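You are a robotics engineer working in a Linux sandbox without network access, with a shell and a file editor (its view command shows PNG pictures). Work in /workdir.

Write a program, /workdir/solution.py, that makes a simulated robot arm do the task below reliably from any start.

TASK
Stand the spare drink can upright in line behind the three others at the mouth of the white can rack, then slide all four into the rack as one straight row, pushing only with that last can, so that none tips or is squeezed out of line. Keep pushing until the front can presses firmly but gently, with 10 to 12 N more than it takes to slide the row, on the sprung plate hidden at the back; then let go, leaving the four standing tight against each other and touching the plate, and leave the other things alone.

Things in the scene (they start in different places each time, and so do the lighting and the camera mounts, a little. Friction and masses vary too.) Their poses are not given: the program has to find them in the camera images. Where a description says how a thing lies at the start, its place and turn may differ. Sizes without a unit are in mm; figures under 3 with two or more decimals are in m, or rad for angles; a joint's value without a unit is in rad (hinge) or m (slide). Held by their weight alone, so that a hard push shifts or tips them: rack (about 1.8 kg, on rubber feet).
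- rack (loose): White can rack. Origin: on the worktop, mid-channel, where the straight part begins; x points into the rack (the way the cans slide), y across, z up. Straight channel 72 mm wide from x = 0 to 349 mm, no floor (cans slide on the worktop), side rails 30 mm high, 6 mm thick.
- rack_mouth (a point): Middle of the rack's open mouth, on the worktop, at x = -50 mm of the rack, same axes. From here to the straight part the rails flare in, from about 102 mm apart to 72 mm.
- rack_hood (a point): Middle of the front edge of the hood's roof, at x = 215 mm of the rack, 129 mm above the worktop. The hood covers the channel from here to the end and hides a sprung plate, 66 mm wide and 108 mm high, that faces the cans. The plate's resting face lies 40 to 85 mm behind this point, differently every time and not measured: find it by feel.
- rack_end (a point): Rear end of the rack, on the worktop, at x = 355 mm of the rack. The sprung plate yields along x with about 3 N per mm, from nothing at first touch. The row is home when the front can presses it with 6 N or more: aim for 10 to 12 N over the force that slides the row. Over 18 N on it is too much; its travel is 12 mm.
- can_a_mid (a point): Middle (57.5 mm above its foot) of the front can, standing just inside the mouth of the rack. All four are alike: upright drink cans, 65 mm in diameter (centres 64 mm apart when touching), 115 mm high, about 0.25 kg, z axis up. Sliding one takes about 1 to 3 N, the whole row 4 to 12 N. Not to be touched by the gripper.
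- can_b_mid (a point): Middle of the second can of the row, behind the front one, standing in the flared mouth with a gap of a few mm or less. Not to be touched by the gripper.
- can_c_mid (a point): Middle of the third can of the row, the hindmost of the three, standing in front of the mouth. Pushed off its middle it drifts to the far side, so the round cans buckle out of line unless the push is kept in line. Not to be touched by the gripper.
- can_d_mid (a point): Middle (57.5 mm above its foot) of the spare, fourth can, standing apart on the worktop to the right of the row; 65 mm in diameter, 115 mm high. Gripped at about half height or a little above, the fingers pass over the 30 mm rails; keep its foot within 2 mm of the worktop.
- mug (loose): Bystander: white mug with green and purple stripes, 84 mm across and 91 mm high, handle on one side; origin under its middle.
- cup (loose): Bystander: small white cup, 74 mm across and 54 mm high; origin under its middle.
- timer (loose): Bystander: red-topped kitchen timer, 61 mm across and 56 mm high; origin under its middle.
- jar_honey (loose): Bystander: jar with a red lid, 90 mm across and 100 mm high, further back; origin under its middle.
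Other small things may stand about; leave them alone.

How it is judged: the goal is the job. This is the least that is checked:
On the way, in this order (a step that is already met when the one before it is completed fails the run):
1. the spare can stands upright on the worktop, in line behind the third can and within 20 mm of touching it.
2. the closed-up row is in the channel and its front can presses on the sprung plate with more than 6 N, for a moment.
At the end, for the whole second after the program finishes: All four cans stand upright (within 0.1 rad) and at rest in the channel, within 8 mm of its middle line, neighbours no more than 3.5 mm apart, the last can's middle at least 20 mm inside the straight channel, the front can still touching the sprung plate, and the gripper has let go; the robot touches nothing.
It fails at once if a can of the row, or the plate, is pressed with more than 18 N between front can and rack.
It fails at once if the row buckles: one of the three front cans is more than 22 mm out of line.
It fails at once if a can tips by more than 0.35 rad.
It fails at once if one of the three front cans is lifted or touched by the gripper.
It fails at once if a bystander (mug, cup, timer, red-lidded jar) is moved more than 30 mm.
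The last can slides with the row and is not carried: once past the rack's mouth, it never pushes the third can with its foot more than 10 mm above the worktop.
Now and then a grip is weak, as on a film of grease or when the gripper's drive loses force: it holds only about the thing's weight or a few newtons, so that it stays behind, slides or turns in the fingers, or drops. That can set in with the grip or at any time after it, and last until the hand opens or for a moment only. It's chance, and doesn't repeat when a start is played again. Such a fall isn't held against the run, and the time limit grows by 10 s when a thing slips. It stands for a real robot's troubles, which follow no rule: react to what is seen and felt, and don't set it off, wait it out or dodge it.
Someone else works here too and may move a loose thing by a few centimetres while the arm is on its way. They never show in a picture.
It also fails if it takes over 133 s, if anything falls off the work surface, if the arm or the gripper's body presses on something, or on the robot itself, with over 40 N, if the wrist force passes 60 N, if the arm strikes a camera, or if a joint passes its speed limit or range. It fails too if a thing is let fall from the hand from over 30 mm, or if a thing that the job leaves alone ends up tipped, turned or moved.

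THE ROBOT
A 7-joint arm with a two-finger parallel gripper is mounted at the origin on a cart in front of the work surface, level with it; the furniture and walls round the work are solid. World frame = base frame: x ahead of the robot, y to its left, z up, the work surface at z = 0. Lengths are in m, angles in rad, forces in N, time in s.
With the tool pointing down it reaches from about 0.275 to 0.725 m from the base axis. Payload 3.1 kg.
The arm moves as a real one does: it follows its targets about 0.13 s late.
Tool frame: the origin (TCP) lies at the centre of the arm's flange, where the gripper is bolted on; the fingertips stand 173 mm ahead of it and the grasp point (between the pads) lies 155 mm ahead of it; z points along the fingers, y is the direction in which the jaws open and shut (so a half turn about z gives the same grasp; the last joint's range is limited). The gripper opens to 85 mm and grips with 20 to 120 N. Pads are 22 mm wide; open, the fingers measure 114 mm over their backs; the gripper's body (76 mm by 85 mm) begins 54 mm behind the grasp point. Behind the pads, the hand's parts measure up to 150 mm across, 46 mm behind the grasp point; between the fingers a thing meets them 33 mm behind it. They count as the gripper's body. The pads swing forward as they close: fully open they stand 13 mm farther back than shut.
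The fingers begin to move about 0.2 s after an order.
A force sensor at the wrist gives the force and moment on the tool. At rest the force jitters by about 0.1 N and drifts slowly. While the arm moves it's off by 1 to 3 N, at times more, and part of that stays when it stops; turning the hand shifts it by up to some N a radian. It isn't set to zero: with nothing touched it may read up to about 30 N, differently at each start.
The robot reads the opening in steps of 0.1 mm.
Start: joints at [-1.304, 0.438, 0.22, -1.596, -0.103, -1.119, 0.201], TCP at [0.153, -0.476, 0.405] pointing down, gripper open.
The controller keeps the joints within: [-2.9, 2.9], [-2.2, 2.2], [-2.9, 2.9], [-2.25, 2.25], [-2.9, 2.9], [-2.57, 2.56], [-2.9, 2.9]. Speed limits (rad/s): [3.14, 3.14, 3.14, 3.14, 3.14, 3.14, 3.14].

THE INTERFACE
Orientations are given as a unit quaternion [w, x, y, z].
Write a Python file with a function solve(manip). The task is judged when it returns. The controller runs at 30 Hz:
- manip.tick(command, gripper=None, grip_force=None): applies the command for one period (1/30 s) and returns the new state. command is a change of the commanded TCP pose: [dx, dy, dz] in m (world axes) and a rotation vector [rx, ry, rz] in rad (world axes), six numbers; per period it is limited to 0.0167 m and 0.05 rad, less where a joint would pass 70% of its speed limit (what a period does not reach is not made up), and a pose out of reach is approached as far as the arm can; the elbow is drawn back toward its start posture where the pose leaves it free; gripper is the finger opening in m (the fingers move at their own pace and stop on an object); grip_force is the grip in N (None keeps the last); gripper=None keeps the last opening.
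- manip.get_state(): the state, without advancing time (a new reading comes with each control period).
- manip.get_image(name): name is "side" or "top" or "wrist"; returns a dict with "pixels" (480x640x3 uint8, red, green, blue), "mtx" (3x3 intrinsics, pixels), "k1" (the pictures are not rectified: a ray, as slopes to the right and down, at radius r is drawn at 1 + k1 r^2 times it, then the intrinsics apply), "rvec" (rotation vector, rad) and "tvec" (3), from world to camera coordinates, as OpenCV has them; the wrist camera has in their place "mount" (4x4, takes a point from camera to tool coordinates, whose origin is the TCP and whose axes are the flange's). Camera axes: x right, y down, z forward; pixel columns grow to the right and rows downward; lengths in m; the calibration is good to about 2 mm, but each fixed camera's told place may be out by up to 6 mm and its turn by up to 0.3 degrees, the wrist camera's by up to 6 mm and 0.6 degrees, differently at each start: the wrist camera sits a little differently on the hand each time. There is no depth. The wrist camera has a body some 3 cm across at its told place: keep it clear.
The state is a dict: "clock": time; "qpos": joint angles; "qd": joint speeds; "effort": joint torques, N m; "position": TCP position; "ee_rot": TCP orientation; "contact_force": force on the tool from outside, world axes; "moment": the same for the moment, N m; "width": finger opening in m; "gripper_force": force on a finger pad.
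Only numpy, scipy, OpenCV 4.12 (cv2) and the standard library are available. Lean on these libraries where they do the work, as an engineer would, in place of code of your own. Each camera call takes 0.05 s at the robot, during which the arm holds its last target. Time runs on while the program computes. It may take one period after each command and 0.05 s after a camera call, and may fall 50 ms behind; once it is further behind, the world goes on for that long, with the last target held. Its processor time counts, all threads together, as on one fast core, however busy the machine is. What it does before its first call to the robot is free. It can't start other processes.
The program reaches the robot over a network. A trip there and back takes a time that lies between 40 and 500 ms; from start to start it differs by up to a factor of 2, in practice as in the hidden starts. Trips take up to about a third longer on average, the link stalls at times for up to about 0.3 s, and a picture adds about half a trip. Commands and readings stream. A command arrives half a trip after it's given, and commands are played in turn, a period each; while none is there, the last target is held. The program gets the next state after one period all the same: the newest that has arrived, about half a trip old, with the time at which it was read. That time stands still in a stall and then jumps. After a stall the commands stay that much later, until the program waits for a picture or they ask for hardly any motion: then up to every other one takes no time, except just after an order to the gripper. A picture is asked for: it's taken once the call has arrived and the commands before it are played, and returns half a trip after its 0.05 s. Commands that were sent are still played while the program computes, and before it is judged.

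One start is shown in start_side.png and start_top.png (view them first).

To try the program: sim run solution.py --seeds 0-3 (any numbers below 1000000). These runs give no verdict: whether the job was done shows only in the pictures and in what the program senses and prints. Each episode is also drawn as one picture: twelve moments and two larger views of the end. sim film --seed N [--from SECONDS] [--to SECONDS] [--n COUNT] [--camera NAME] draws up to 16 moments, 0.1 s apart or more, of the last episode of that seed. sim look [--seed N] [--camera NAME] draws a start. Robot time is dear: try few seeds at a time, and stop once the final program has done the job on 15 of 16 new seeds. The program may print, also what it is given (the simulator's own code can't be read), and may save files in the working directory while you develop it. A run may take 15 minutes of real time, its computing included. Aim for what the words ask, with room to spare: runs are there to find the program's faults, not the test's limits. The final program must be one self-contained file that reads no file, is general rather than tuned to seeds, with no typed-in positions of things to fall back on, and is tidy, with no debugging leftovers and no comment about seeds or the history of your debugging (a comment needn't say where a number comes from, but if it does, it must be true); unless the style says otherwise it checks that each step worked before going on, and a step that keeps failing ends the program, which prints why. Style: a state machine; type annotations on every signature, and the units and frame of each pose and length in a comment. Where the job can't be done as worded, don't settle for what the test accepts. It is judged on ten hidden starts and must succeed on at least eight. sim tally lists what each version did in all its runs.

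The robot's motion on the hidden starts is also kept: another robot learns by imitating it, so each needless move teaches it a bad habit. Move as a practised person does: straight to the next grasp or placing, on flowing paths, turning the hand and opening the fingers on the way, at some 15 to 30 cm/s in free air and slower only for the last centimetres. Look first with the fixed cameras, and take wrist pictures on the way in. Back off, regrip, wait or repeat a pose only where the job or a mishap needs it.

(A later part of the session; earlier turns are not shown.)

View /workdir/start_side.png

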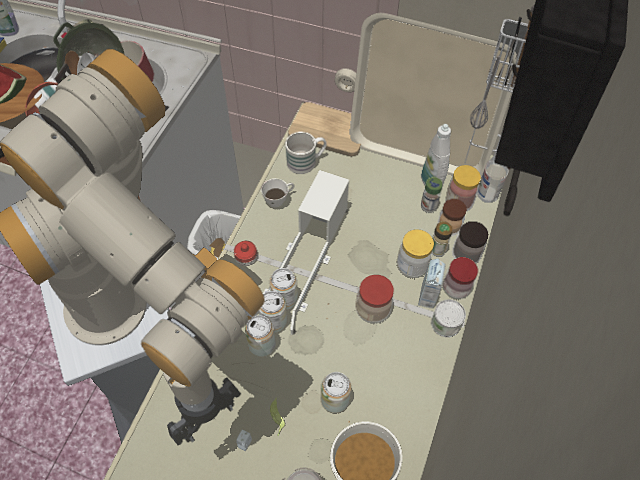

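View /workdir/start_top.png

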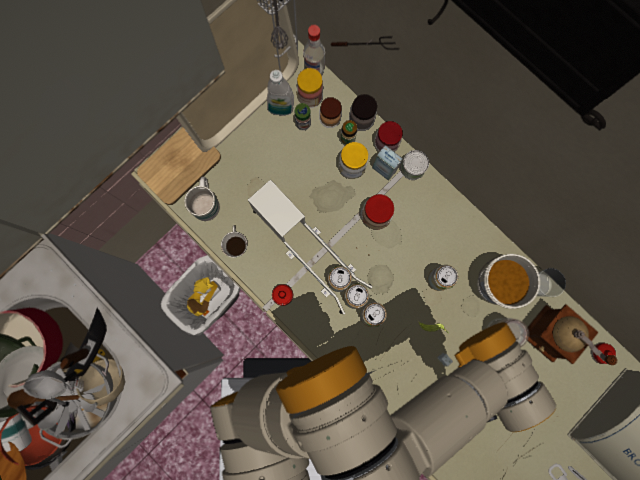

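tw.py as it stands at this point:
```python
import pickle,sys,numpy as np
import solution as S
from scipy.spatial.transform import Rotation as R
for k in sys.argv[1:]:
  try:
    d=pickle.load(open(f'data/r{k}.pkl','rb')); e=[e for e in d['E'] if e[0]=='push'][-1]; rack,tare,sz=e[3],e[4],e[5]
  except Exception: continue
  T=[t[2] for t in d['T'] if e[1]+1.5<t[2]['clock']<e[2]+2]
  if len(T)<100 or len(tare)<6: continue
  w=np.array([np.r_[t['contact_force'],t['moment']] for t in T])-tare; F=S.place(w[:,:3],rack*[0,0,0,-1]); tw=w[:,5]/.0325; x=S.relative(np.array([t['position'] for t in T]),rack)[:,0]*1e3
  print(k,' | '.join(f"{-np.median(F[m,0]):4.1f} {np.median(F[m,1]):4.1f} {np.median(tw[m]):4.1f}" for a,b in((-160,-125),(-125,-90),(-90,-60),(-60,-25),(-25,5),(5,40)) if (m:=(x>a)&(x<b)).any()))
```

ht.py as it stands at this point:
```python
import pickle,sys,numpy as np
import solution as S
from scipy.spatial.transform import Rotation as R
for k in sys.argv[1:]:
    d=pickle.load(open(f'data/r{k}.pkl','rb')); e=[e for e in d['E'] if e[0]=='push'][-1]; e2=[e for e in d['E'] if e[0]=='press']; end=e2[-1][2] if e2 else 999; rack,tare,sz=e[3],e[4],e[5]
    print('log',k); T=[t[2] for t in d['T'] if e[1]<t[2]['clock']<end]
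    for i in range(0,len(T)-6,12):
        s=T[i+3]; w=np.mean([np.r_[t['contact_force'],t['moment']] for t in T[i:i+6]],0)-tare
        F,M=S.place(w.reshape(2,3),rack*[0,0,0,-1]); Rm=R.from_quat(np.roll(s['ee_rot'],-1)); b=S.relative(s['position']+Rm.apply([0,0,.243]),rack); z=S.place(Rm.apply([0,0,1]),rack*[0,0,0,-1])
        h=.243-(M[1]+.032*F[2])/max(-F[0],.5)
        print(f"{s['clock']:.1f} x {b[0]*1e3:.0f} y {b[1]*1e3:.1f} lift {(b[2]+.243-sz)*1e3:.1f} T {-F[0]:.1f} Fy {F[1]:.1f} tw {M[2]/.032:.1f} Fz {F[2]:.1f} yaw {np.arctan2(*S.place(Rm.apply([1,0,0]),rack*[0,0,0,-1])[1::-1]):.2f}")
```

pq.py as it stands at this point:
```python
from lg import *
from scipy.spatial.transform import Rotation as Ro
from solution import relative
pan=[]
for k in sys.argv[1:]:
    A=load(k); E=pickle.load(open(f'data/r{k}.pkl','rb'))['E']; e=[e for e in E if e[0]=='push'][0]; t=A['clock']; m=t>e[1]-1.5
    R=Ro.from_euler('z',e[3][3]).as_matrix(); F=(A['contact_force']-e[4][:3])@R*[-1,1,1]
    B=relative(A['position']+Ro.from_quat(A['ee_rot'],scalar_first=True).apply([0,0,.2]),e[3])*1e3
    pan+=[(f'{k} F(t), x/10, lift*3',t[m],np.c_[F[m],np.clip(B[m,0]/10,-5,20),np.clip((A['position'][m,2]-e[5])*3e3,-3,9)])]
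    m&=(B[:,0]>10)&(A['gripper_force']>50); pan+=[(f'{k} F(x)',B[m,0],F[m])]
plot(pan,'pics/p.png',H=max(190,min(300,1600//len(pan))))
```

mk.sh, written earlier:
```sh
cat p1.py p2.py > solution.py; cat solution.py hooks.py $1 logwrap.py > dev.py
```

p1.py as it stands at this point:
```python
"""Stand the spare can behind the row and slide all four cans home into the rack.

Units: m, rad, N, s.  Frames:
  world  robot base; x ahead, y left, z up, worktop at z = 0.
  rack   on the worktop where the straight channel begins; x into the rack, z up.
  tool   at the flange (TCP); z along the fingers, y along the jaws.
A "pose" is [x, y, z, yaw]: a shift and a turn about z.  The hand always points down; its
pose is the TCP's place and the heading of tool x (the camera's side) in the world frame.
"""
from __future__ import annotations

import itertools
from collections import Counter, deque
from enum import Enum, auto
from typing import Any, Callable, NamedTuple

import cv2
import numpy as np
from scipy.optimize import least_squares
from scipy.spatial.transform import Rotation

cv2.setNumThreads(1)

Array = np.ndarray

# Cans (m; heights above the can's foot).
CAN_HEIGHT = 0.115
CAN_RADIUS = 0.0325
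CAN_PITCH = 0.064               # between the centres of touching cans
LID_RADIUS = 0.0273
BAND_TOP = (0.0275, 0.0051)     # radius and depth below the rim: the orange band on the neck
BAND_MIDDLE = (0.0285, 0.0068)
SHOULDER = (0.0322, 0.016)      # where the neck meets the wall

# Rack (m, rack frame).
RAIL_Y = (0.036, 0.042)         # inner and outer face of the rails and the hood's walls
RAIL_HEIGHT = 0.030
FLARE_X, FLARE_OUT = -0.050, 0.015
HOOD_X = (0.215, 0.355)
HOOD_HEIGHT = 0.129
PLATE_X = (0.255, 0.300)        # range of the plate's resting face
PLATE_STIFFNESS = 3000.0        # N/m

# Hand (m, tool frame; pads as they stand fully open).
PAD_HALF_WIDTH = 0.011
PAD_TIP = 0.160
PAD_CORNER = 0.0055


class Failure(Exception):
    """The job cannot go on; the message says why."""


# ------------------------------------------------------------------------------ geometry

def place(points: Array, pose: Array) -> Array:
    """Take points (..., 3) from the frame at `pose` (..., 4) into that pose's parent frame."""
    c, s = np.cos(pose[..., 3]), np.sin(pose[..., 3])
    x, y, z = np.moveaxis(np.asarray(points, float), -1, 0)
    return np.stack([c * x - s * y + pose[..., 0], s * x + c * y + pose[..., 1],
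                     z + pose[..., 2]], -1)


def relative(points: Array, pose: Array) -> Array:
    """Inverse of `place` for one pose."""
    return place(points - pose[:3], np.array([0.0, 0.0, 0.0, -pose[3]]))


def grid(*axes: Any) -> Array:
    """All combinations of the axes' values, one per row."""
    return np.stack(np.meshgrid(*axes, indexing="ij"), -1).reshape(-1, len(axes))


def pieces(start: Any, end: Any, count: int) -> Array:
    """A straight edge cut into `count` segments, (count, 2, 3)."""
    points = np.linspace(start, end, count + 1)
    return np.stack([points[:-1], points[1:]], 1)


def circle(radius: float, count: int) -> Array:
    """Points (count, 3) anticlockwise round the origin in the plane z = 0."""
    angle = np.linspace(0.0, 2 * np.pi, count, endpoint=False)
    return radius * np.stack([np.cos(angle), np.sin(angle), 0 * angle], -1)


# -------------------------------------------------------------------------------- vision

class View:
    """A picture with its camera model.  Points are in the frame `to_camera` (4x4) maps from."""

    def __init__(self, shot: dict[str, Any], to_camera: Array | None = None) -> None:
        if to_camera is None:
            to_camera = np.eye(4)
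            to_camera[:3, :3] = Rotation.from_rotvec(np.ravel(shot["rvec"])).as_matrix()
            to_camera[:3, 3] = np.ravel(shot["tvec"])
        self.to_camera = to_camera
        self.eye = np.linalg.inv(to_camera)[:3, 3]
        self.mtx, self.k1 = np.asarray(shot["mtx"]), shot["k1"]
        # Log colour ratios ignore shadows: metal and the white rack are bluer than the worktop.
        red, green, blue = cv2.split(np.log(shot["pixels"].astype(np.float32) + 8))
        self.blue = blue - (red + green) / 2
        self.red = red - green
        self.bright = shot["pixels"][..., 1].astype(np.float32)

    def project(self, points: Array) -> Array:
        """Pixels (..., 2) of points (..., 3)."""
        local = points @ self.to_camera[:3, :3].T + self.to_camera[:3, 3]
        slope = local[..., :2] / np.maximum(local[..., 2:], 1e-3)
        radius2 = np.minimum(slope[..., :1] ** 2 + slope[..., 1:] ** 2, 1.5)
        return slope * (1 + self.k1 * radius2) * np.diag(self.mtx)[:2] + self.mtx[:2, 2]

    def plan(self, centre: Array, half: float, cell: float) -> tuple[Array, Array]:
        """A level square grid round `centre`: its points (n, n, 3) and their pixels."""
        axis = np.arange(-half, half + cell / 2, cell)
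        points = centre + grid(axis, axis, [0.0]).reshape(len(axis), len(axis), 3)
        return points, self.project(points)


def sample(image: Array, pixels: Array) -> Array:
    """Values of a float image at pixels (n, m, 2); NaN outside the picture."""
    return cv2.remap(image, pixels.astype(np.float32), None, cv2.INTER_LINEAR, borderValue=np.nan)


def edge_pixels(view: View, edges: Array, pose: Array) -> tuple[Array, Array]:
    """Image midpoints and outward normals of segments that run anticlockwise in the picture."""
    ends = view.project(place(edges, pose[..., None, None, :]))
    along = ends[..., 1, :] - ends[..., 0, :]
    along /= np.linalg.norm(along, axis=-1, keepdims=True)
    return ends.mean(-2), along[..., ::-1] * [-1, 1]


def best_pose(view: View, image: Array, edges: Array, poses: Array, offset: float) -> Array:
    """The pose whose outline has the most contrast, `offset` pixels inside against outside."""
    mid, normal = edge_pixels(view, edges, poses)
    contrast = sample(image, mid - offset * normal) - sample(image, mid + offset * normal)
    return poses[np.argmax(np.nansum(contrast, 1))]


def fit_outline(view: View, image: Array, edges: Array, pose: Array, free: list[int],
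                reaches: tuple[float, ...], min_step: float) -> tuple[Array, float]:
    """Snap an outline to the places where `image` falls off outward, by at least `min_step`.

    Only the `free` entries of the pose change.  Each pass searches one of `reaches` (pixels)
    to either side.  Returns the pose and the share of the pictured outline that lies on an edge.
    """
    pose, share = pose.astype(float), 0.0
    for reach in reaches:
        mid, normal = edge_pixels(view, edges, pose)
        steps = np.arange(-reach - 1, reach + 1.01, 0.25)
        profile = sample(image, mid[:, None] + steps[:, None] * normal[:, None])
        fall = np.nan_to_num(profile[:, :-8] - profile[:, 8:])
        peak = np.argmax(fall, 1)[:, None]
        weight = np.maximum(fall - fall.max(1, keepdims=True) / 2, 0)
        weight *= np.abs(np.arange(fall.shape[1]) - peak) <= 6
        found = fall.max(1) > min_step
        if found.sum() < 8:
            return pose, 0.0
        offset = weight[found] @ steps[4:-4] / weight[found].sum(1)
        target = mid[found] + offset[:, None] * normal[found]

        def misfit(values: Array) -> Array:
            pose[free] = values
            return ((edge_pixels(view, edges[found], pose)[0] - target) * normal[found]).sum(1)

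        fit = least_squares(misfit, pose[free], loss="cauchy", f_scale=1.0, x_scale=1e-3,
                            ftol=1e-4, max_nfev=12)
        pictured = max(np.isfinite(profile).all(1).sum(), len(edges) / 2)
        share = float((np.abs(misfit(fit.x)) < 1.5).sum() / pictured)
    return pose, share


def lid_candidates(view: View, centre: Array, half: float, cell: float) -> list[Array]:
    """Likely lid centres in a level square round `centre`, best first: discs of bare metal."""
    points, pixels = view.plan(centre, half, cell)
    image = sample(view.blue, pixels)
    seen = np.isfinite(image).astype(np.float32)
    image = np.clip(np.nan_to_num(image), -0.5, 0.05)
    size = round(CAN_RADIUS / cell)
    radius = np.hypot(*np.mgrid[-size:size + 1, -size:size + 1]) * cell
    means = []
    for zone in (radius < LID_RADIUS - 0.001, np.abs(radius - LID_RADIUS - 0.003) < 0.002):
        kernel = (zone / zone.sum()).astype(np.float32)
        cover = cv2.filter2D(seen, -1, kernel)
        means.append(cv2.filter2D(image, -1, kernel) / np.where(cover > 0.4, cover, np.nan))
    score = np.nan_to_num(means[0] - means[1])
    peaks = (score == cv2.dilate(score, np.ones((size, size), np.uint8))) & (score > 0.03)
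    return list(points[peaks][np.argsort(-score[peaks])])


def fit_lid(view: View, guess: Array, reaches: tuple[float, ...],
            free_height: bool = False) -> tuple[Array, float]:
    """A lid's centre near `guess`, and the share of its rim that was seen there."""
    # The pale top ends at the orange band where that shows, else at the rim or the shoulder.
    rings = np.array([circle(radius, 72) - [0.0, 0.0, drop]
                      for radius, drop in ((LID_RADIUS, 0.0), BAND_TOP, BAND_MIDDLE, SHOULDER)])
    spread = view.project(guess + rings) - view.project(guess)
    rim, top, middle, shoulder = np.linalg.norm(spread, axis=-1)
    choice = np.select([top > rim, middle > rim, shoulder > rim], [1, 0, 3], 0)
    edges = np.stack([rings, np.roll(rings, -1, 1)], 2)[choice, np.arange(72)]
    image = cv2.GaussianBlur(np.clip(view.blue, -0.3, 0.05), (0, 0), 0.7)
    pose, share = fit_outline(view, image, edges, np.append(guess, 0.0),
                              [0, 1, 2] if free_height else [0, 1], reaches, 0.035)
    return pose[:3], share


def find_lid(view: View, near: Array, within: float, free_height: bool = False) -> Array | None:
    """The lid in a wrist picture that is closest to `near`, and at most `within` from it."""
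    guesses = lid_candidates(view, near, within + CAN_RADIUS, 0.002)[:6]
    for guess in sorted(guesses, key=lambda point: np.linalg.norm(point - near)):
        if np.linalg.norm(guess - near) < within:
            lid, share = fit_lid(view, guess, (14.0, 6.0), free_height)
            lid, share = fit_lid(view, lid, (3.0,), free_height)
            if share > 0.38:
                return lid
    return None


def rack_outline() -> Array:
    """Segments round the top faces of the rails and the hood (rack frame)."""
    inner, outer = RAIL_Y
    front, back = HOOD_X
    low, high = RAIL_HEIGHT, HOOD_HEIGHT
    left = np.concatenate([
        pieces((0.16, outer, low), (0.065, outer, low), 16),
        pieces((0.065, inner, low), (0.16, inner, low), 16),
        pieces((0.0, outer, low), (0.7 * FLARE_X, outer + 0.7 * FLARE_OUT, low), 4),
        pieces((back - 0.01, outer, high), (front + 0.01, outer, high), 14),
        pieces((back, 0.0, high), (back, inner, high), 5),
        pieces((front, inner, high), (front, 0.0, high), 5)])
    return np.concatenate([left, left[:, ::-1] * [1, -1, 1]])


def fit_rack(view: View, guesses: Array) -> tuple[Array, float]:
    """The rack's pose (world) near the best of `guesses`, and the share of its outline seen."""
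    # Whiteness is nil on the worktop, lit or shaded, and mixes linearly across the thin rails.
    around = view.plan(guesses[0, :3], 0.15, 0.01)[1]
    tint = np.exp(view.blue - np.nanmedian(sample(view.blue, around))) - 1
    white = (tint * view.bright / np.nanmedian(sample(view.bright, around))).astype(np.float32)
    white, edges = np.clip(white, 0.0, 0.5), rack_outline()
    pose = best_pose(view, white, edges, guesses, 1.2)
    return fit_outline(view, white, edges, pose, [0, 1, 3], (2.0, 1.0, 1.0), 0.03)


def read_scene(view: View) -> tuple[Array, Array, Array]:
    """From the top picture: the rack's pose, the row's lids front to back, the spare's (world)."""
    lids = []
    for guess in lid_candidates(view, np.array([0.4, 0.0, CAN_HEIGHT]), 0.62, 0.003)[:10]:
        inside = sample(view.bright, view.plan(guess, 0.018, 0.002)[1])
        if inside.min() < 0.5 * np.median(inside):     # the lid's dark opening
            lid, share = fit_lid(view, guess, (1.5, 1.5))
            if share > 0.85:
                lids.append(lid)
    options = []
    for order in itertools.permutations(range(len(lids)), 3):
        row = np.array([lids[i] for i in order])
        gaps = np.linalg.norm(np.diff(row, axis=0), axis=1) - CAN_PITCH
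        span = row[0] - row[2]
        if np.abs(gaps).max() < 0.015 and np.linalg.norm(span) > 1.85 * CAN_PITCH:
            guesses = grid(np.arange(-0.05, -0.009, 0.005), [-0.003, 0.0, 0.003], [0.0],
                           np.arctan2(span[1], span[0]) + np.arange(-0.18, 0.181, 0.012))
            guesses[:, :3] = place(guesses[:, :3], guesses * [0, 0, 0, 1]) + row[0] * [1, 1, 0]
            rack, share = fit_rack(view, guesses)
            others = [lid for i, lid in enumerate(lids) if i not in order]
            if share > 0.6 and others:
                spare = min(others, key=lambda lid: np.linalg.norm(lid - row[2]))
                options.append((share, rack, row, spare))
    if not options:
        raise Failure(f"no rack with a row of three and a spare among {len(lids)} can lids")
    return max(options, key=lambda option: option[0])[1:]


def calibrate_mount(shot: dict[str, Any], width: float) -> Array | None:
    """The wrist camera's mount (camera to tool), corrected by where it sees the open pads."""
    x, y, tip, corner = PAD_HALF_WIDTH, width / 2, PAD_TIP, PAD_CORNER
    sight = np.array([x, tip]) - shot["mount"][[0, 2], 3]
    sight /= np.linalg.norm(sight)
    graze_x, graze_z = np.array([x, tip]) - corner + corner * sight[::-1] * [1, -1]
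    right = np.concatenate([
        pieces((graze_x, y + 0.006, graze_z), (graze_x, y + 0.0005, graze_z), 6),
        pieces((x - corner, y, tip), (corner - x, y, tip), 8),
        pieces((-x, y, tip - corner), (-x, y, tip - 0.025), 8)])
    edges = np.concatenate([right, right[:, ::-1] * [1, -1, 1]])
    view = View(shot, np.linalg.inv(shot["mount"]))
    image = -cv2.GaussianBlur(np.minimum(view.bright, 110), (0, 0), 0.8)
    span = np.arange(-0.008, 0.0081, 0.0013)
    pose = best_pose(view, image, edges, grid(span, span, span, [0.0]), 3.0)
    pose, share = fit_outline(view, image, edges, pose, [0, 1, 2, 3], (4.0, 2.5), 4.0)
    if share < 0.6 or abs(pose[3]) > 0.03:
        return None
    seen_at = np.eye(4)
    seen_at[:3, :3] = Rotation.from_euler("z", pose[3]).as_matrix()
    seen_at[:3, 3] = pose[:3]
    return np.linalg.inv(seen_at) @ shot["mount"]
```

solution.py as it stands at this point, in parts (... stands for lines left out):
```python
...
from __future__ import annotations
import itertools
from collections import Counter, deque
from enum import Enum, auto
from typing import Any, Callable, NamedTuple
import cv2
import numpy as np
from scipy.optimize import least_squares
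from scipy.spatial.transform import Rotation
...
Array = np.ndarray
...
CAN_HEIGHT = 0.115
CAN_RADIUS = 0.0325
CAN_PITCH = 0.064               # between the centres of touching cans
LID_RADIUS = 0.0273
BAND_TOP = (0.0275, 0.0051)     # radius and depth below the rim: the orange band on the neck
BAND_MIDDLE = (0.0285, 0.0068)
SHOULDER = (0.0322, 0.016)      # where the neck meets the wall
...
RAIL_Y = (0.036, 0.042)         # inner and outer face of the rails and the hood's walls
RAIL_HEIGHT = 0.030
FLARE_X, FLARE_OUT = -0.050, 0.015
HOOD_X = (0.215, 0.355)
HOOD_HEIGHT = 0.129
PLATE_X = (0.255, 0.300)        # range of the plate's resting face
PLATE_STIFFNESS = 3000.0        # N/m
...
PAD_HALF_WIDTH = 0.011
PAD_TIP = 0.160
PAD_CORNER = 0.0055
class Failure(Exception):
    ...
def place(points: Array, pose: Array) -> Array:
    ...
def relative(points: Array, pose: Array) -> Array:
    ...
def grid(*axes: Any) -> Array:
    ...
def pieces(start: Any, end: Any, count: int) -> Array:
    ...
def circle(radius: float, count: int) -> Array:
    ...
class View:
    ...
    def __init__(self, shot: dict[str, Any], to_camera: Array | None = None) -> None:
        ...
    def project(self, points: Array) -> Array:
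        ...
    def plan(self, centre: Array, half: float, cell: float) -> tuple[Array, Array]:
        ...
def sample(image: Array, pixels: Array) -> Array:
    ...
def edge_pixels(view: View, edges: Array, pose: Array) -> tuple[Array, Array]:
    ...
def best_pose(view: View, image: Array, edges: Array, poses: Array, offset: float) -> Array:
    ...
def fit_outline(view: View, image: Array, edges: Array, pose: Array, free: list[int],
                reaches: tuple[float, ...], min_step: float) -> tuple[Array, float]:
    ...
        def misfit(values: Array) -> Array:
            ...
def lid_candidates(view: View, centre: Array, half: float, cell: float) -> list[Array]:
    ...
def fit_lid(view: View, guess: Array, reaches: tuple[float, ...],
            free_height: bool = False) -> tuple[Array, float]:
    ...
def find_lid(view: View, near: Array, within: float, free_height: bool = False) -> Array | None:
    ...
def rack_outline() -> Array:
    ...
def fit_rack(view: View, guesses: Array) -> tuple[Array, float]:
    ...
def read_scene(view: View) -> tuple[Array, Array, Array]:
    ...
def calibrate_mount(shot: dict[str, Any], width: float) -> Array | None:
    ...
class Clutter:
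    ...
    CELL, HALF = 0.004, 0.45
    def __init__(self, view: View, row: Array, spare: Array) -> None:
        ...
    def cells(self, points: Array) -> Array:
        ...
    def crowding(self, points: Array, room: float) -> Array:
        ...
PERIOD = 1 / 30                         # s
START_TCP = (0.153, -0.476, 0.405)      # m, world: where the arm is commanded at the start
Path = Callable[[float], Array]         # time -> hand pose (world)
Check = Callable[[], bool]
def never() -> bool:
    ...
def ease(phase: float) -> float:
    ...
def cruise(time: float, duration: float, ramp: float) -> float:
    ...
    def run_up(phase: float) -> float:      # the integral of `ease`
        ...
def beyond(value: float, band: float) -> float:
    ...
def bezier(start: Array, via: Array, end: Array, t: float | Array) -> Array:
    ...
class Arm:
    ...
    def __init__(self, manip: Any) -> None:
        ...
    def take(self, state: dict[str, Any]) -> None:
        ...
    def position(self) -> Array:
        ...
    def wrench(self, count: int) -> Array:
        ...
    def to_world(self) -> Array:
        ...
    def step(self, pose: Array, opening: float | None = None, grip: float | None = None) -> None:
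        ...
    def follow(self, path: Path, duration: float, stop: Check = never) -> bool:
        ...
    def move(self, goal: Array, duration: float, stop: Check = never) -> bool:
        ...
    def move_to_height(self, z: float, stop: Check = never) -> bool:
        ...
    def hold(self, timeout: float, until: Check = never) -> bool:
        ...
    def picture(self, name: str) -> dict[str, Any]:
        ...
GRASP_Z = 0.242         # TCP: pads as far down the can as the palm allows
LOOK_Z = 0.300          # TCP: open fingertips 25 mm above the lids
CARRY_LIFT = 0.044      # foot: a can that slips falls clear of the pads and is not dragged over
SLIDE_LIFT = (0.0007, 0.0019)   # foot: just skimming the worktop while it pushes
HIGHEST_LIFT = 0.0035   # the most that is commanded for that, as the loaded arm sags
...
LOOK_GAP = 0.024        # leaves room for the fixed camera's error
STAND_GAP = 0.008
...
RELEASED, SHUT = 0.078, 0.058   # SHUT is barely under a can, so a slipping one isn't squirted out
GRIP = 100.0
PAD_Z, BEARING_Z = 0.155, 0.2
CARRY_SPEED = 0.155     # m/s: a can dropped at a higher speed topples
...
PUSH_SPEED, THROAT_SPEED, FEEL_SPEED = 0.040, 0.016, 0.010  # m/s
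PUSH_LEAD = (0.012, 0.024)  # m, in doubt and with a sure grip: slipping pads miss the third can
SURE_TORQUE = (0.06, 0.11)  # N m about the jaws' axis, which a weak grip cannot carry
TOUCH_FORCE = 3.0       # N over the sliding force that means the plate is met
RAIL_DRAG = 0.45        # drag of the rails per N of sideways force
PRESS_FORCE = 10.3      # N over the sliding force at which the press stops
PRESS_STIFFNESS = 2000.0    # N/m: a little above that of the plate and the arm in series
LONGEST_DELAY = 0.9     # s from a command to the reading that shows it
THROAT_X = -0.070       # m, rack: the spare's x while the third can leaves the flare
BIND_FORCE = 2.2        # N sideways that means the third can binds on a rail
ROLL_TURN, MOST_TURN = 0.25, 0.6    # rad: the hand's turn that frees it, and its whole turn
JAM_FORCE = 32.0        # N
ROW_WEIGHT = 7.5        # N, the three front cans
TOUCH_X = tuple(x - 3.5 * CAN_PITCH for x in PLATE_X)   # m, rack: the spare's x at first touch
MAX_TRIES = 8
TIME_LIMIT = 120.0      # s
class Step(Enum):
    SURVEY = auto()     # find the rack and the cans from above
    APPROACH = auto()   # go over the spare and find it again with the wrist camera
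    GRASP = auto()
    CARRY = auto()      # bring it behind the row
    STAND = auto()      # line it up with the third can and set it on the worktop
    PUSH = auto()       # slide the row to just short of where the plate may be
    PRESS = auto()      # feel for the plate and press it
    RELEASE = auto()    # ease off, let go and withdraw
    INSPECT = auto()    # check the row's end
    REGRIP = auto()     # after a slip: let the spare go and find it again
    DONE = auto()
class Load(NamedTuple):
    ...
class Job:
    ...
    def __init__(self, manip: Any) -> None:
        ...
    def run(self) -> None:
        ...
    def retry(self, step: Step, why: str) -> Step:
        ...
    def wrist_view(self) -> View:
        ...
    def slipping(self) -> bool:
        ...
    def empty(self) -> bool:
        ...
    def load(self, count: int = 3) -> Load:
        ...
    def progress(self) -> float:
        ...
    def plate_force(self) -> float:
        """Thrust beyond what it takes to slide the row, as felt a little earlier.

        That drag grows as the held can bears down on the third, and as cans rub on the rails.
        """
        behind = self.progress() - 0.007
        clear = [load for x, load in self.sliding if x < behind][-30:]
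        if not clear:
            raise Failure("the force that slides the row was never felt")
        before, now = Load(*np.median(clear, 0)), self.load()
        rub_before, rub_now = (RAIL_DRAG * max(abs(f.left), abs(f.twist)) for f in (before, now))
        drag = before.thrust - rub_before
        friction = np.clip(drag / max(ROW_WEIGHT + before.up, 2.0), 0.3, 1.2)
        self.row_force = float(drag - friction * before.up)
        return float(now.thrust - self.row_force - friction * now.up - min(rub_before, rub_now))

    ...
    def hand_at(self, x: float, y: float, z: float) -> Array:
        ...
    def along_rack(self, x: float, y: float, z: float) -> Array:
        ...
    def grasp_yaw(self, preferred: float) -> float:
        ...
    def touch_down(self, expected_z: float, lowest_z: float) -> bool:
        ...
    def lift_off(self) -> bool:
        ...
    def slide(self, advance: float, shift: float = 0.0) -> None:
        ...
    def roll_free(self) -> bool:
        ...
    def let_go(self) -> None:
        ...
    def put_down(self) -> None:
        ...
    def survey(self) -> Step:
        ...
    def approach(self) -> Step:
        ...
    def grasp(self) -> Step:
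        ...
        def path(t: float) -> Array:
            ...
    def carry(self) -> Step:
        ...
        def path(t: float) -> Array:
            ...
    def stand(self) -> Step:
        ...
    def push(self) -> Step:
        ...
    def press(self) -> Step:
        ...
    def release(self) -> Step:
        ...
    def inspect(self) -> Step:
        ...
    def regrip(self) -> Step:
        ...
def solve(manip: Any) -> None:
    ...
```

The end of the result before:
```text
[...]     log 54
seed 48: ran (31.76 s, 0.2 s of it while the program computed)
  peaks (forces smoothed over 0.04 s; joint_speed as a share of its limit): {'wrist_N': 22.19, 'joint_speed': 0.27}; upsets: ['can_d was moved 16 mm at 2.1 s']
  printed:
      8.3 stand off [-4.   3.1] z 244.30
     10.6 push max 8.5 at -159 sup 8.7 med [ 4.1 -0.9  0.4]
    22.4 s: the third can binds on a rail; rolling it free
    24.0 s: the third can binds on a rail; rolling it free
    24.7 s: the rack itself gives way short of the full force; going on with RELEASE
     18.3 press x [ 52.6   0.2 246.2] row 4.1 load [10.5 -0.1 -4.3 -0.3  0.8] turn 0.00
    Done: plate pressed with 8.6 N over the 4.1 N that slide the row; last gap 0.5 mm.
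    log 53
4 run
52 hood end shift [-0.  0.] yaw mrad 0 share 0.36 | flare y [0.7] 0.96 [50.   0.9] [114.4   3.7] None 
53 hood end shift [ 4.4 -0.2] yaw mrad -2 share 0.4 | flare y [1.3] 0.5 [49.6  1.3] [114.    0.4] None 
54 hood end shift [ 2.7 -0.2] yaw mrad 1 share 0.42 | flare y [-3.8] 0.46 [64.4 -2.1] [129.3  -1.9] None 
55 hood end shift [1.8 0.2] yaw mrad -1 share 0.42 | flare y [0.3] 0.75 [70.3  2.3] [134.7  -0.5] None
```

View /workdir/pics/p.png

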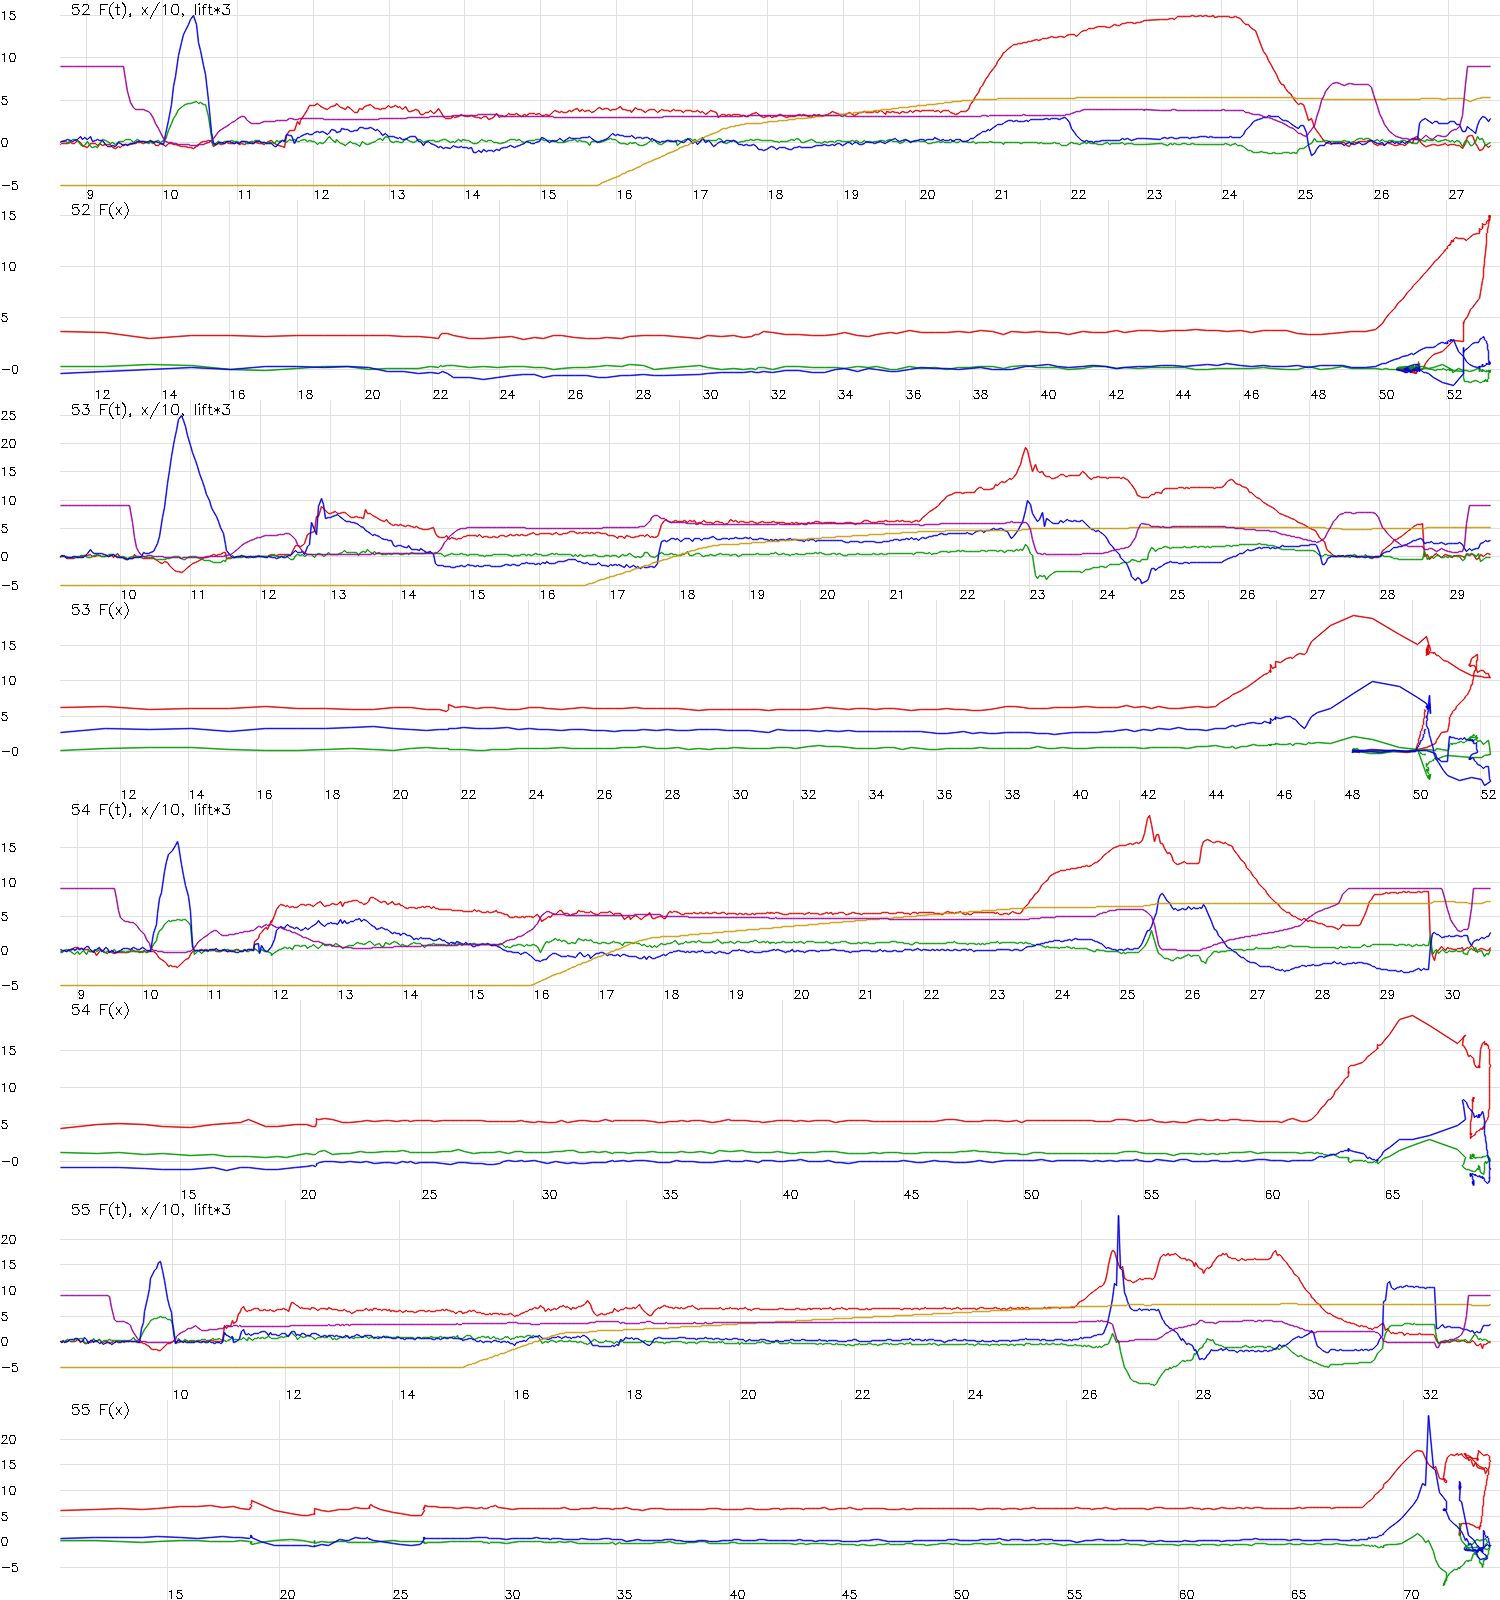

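```bash
cd /workdir && python3 tw.py 51 53 54 55; python3 ht.py 51 | sed -n 17,28p; python3 - <<'E'
def rep(a,b):
    global s
    assert s.count(a)==1,a
    s=s.replace(a,b)
s=open('p1.py').read()
rep("            if share > 0.38:\n","            if share > (0.28 if within < 0.035 else 0.4):   # a wide search needs more proof\n")
open('p1.py','w').write(s)
s=open('p2_v2.py').read()
rep("""        drag = before.thrust - RAIL_DRAG * abs(before.left)
""","""        rub_before, rub_now = (RAIL_DRAG * max(abs(f.left), abs(f.twist)) for f in (before, now))
        drag = before.thrust - rub_before
""")
rep("""        rubbing = RAIL_DRAG * min(abs(now.left), abs(before.left))
        return float(now.thrust - self.row_force - friction * now.up - rubbing)""","""        return float(now.thrust - self.row_force - friction * now.up - min(rub_before, rub_now))""")
rep("WEDGE_FORCE = 3.0       #","WEDGE_FORCE = 2.2       #")
open('p2.py','w').write(s)
E
sh mk.sh; sim run dev.py --seeds 18,19,45,48 2>&1 | grep -v -e drawn -e survey -e approach -e " grasp" | cut -c1-200; python3 chk.py 56 57 58 59; python3 pq.py 56 57 58 59; python3 tw.py 56 57 58 59
```

View /workdir/pics/p.png

```text
51  6.9  0.8  0.9 |  7.1  1.1  1.0 |  6.1  1.0  1.0 |  5.4  0.9  0.9 |  5.9  1.7  1.6 |  6.6  0.4  2.4
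53  7.5  0.7  0.4 |  5.2  0.6  0.7 |  3.7  0.4  0.7 |  4.1  0.2  0.7 |  3.9  0.3  0.8 |  6.1  0.4  1.0
54  6.6  0.7  0.6 |  7.1  0.9  1.0 |  5.9  0.9  0.9 |  5.0  0.9  0.8 |  5.5  1.2  1.1 |  5.4  1.2  0.9
55  6.3  0.8  0.7 |  6.4  0.9  0.7 |  6.1  0.9  0.7 |  5.8  0.9  0.7 |  5.5  0.9  0.6 |  6.4 -0.0  1.4
16.3 x -37 y 2.1 lift 1.7 T 5.3 Fy 1.6 tw 1.6 Fz -0.8 yaw -0.04
16.7 x -21 y 2.1 lift 1.6 T 5.8 Fy 1.7 tw 1.6 Fz -0.6 yaw -0.04
17.1 x -6 y 2.2 lift 1.6 T 5.8 Fy 1.4 tw 1.5 Fz -0.4 yaw -0.04
17.5 x 9 y 2.2 lift 1.7 T 6.1 Fy 1.3 tw 2.3 Fz -0.5 yaw -0.04
17.9 x 19 y 2.2 lift 1.8 T 6.3 Fy 0.6 tw 2.2 Fz -0.6 yaw -0.04
18.3 x 20 y 2.2 lift 1.8 T 7.2 Fy -0.0 tw 2.7 Fz -0.0 yaw -0.04
18.7 x 22 y 2.2 lift 1.9 T 6.7 Fy 0.4 tw 2.7 Fz -0.8 yaw -0.04
19.1 x 24 y 2.2 lift 1.7 T 6.8 Fy 0.3 tw 2.4 Fz -0.0 yaw -0.04
19.5 x 27 y 2.2 lift 1.9 T 6.2 Fy 0.5 tw 2.5 Fz -1.0 yaw -0.04
19.9 x 29 y 2.2 lift 1.7 T 6.8 Fy 0.3 tw 2.7 Fz 0.1 yaw -0.04
20.3 x 31 y 2.2 lift 1.6 T 7.0 Fy 0.5 tw 2.5 Fz 0.2 yaw -0.04
20.7 x 33 y 2.2 lift 1.6 T 7.0 Fy 0.4 tw 2.6 Fz 0.3 yaw -0.04
seed 18: ran (42.02 s, 0.33 s of it while the program computed)
  peaks (forces smoothed over 0.04 s; joint_speed as a share of its limit): {'wrist_N': 16.29, 'joint_speed': 0.22}; upsets: ['can_d was moved 35 mm at 2.9 s']
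  printed:
      9.5 stand off [-3.6 -8. ] z 242.71
    18.1 s: the third can wedges on a rail; rolling it free
    21.0 s: the third can wedges on a rail; rolling it free
     12.3 push max 6.0 at -151 sup 2.5 med [ 4.8  1.1 -0.1]
    34.1 s: the rack itself gives way short of the full force; going on with RELEASE
     22.4 press x [ 81.1   0.5 244.8] row 4.3 load [13.5  1.3 -0.8  1.2  0.7] turn 0.01
    Done: plate pressed with 9.4 N over the 4.3 N that slide the row; last gap -0.1 mm.
    log 59
seed 19: ran (39.31 s, 0.43 s of it while the program computed)
  peaks (forces smoothed over 0.04 s; joint_speed as a share of its limit): {'wrist_N': 28.15, 'joint_speed': 0.28}
  printed:
      7.4 stand off [-5.2 -6.9] z 242.82
      9.7 push max 7.6 at -124 sup 1.6 med [6.3 0.8 0.9]
     16.9 press x [ 76.7   0.6 243.8] row 5.5 load [21.2 -1.9  5.9  1.5  0.8] turn 0.18
    Done: plate pressed with 10.4 N over the 5.5 N that slide the row; last gap -0.7 mm.
    log 58
seed 45: ran (34.09 s, 0.32 s of it while the program computed)
  peaks (forces smoothed over 0.04 s; joint_speed as a share of its limit): {'wrist_N': 22.49, 'joint_speed': 0.3}
  printed:
    7.7 s: the grip gave way in the carry; going on with REGRIP
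      7.7 regrip 
     14.8 stand off [-6.8  5. ] z 242.63
    24.2 s: the third can wedges on a rail; rolling it free
    26.1 s: the third can wedges on a rail; rolling it free
     17.5 push max 8.5 at -1 sup 4.1 med [ 5.5  1.1 -0.4]
    28.1 s: the rack itself gives way short of the full force; going on with RELEASE
     27.9 press x [ 13.6   1.6 242.9] row 2.8 load [ 9.8  2.6  7.3 -1.3  0.7] turn -0.50
    Done: plate pressed with 3.3 N over the 2.8 N that slide the row; last gap -0.3 mm.
    log 57
seed 48: ran (32.33 s, 0.39 s of it while the program computed)
  peaks (forces smoothed over 0.04 s; joint_speed as a share of its limit): {'wrist_N': 20.77, 'joint_speed': 0.27}; upsets: ['can_d was moved 16 mm at 2.1 s']
  printed:
      8.5 stand off [-4.1  3.2] z 242.94
     10.9 push max 9.7 at -159 sup 8.9 med [ 3.9 -1.   0.3]
    25.1 s: the rack itself gives way short of the full force; going on with RELEASE
     18.3 press x [ 51.7  -0.7 244.6] row 4.2 load [18.8  1.5  9.7  4.1  0.9] turn 0.09
    Done: plate pressed with 8.7 N over the 4.2 N that slide the row; last gap -0.0 mm.
    log 56
4 run
56 hood end shift [ 4.5 -0.4] yaw mrad -2 share 0.43 | flare y [1.1] 0.5 [49.4  0.5] [113.4   0.5] None 
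57 hood end shift [0.1 0. ] yaw mrad 0 share 0.42 | flare y [0.5] 0.54 [20.5  1.4] None None 
58 hood end shift [1.6 0.1] yaw mrad 0 share 0.45 | flare y [-1.] 0.88 [71.5  0.5] [134.8   2.6] None 
59 hood end shift [ 3.7 -0.4] yaw mrad 1 share 0.38 | flare y [0.8] 0.5 [77.5 -0.1] [141.4  -0.7] None 
56  7.8  0.3  1.9 |  5.5  0.4  1.4 |  3.7  0.3  0.7 |  3.9  0.2  0.6 |  3.8  0.3  0.7 |  5.9  0.4  0.7
57  6.0 -0.7 -0.6 |  5.6 -0.5 -0.5 |  5.5 -0.5 -0.4 |  4.6 -0.1 -1.7 |  4.6  1.0 -2.2 |  7.6  2.3 -1.6
58  6.4  0.8  0.8 |  6.6  1.0  1.0 |  6.3  0.9  0.9 |  5.8  0.9  0.9 |  5.9  0.9  0.9 |  6.8  0.1  1.6
59  5.6 -0.2 -0.3 |  5.0 -0.1 -0.2 |  4.6 -0.1 -0.2 |  4.5  0.5  0.5 |  5.5  1.5  1.5 |  4.7  0.3  0.3
```

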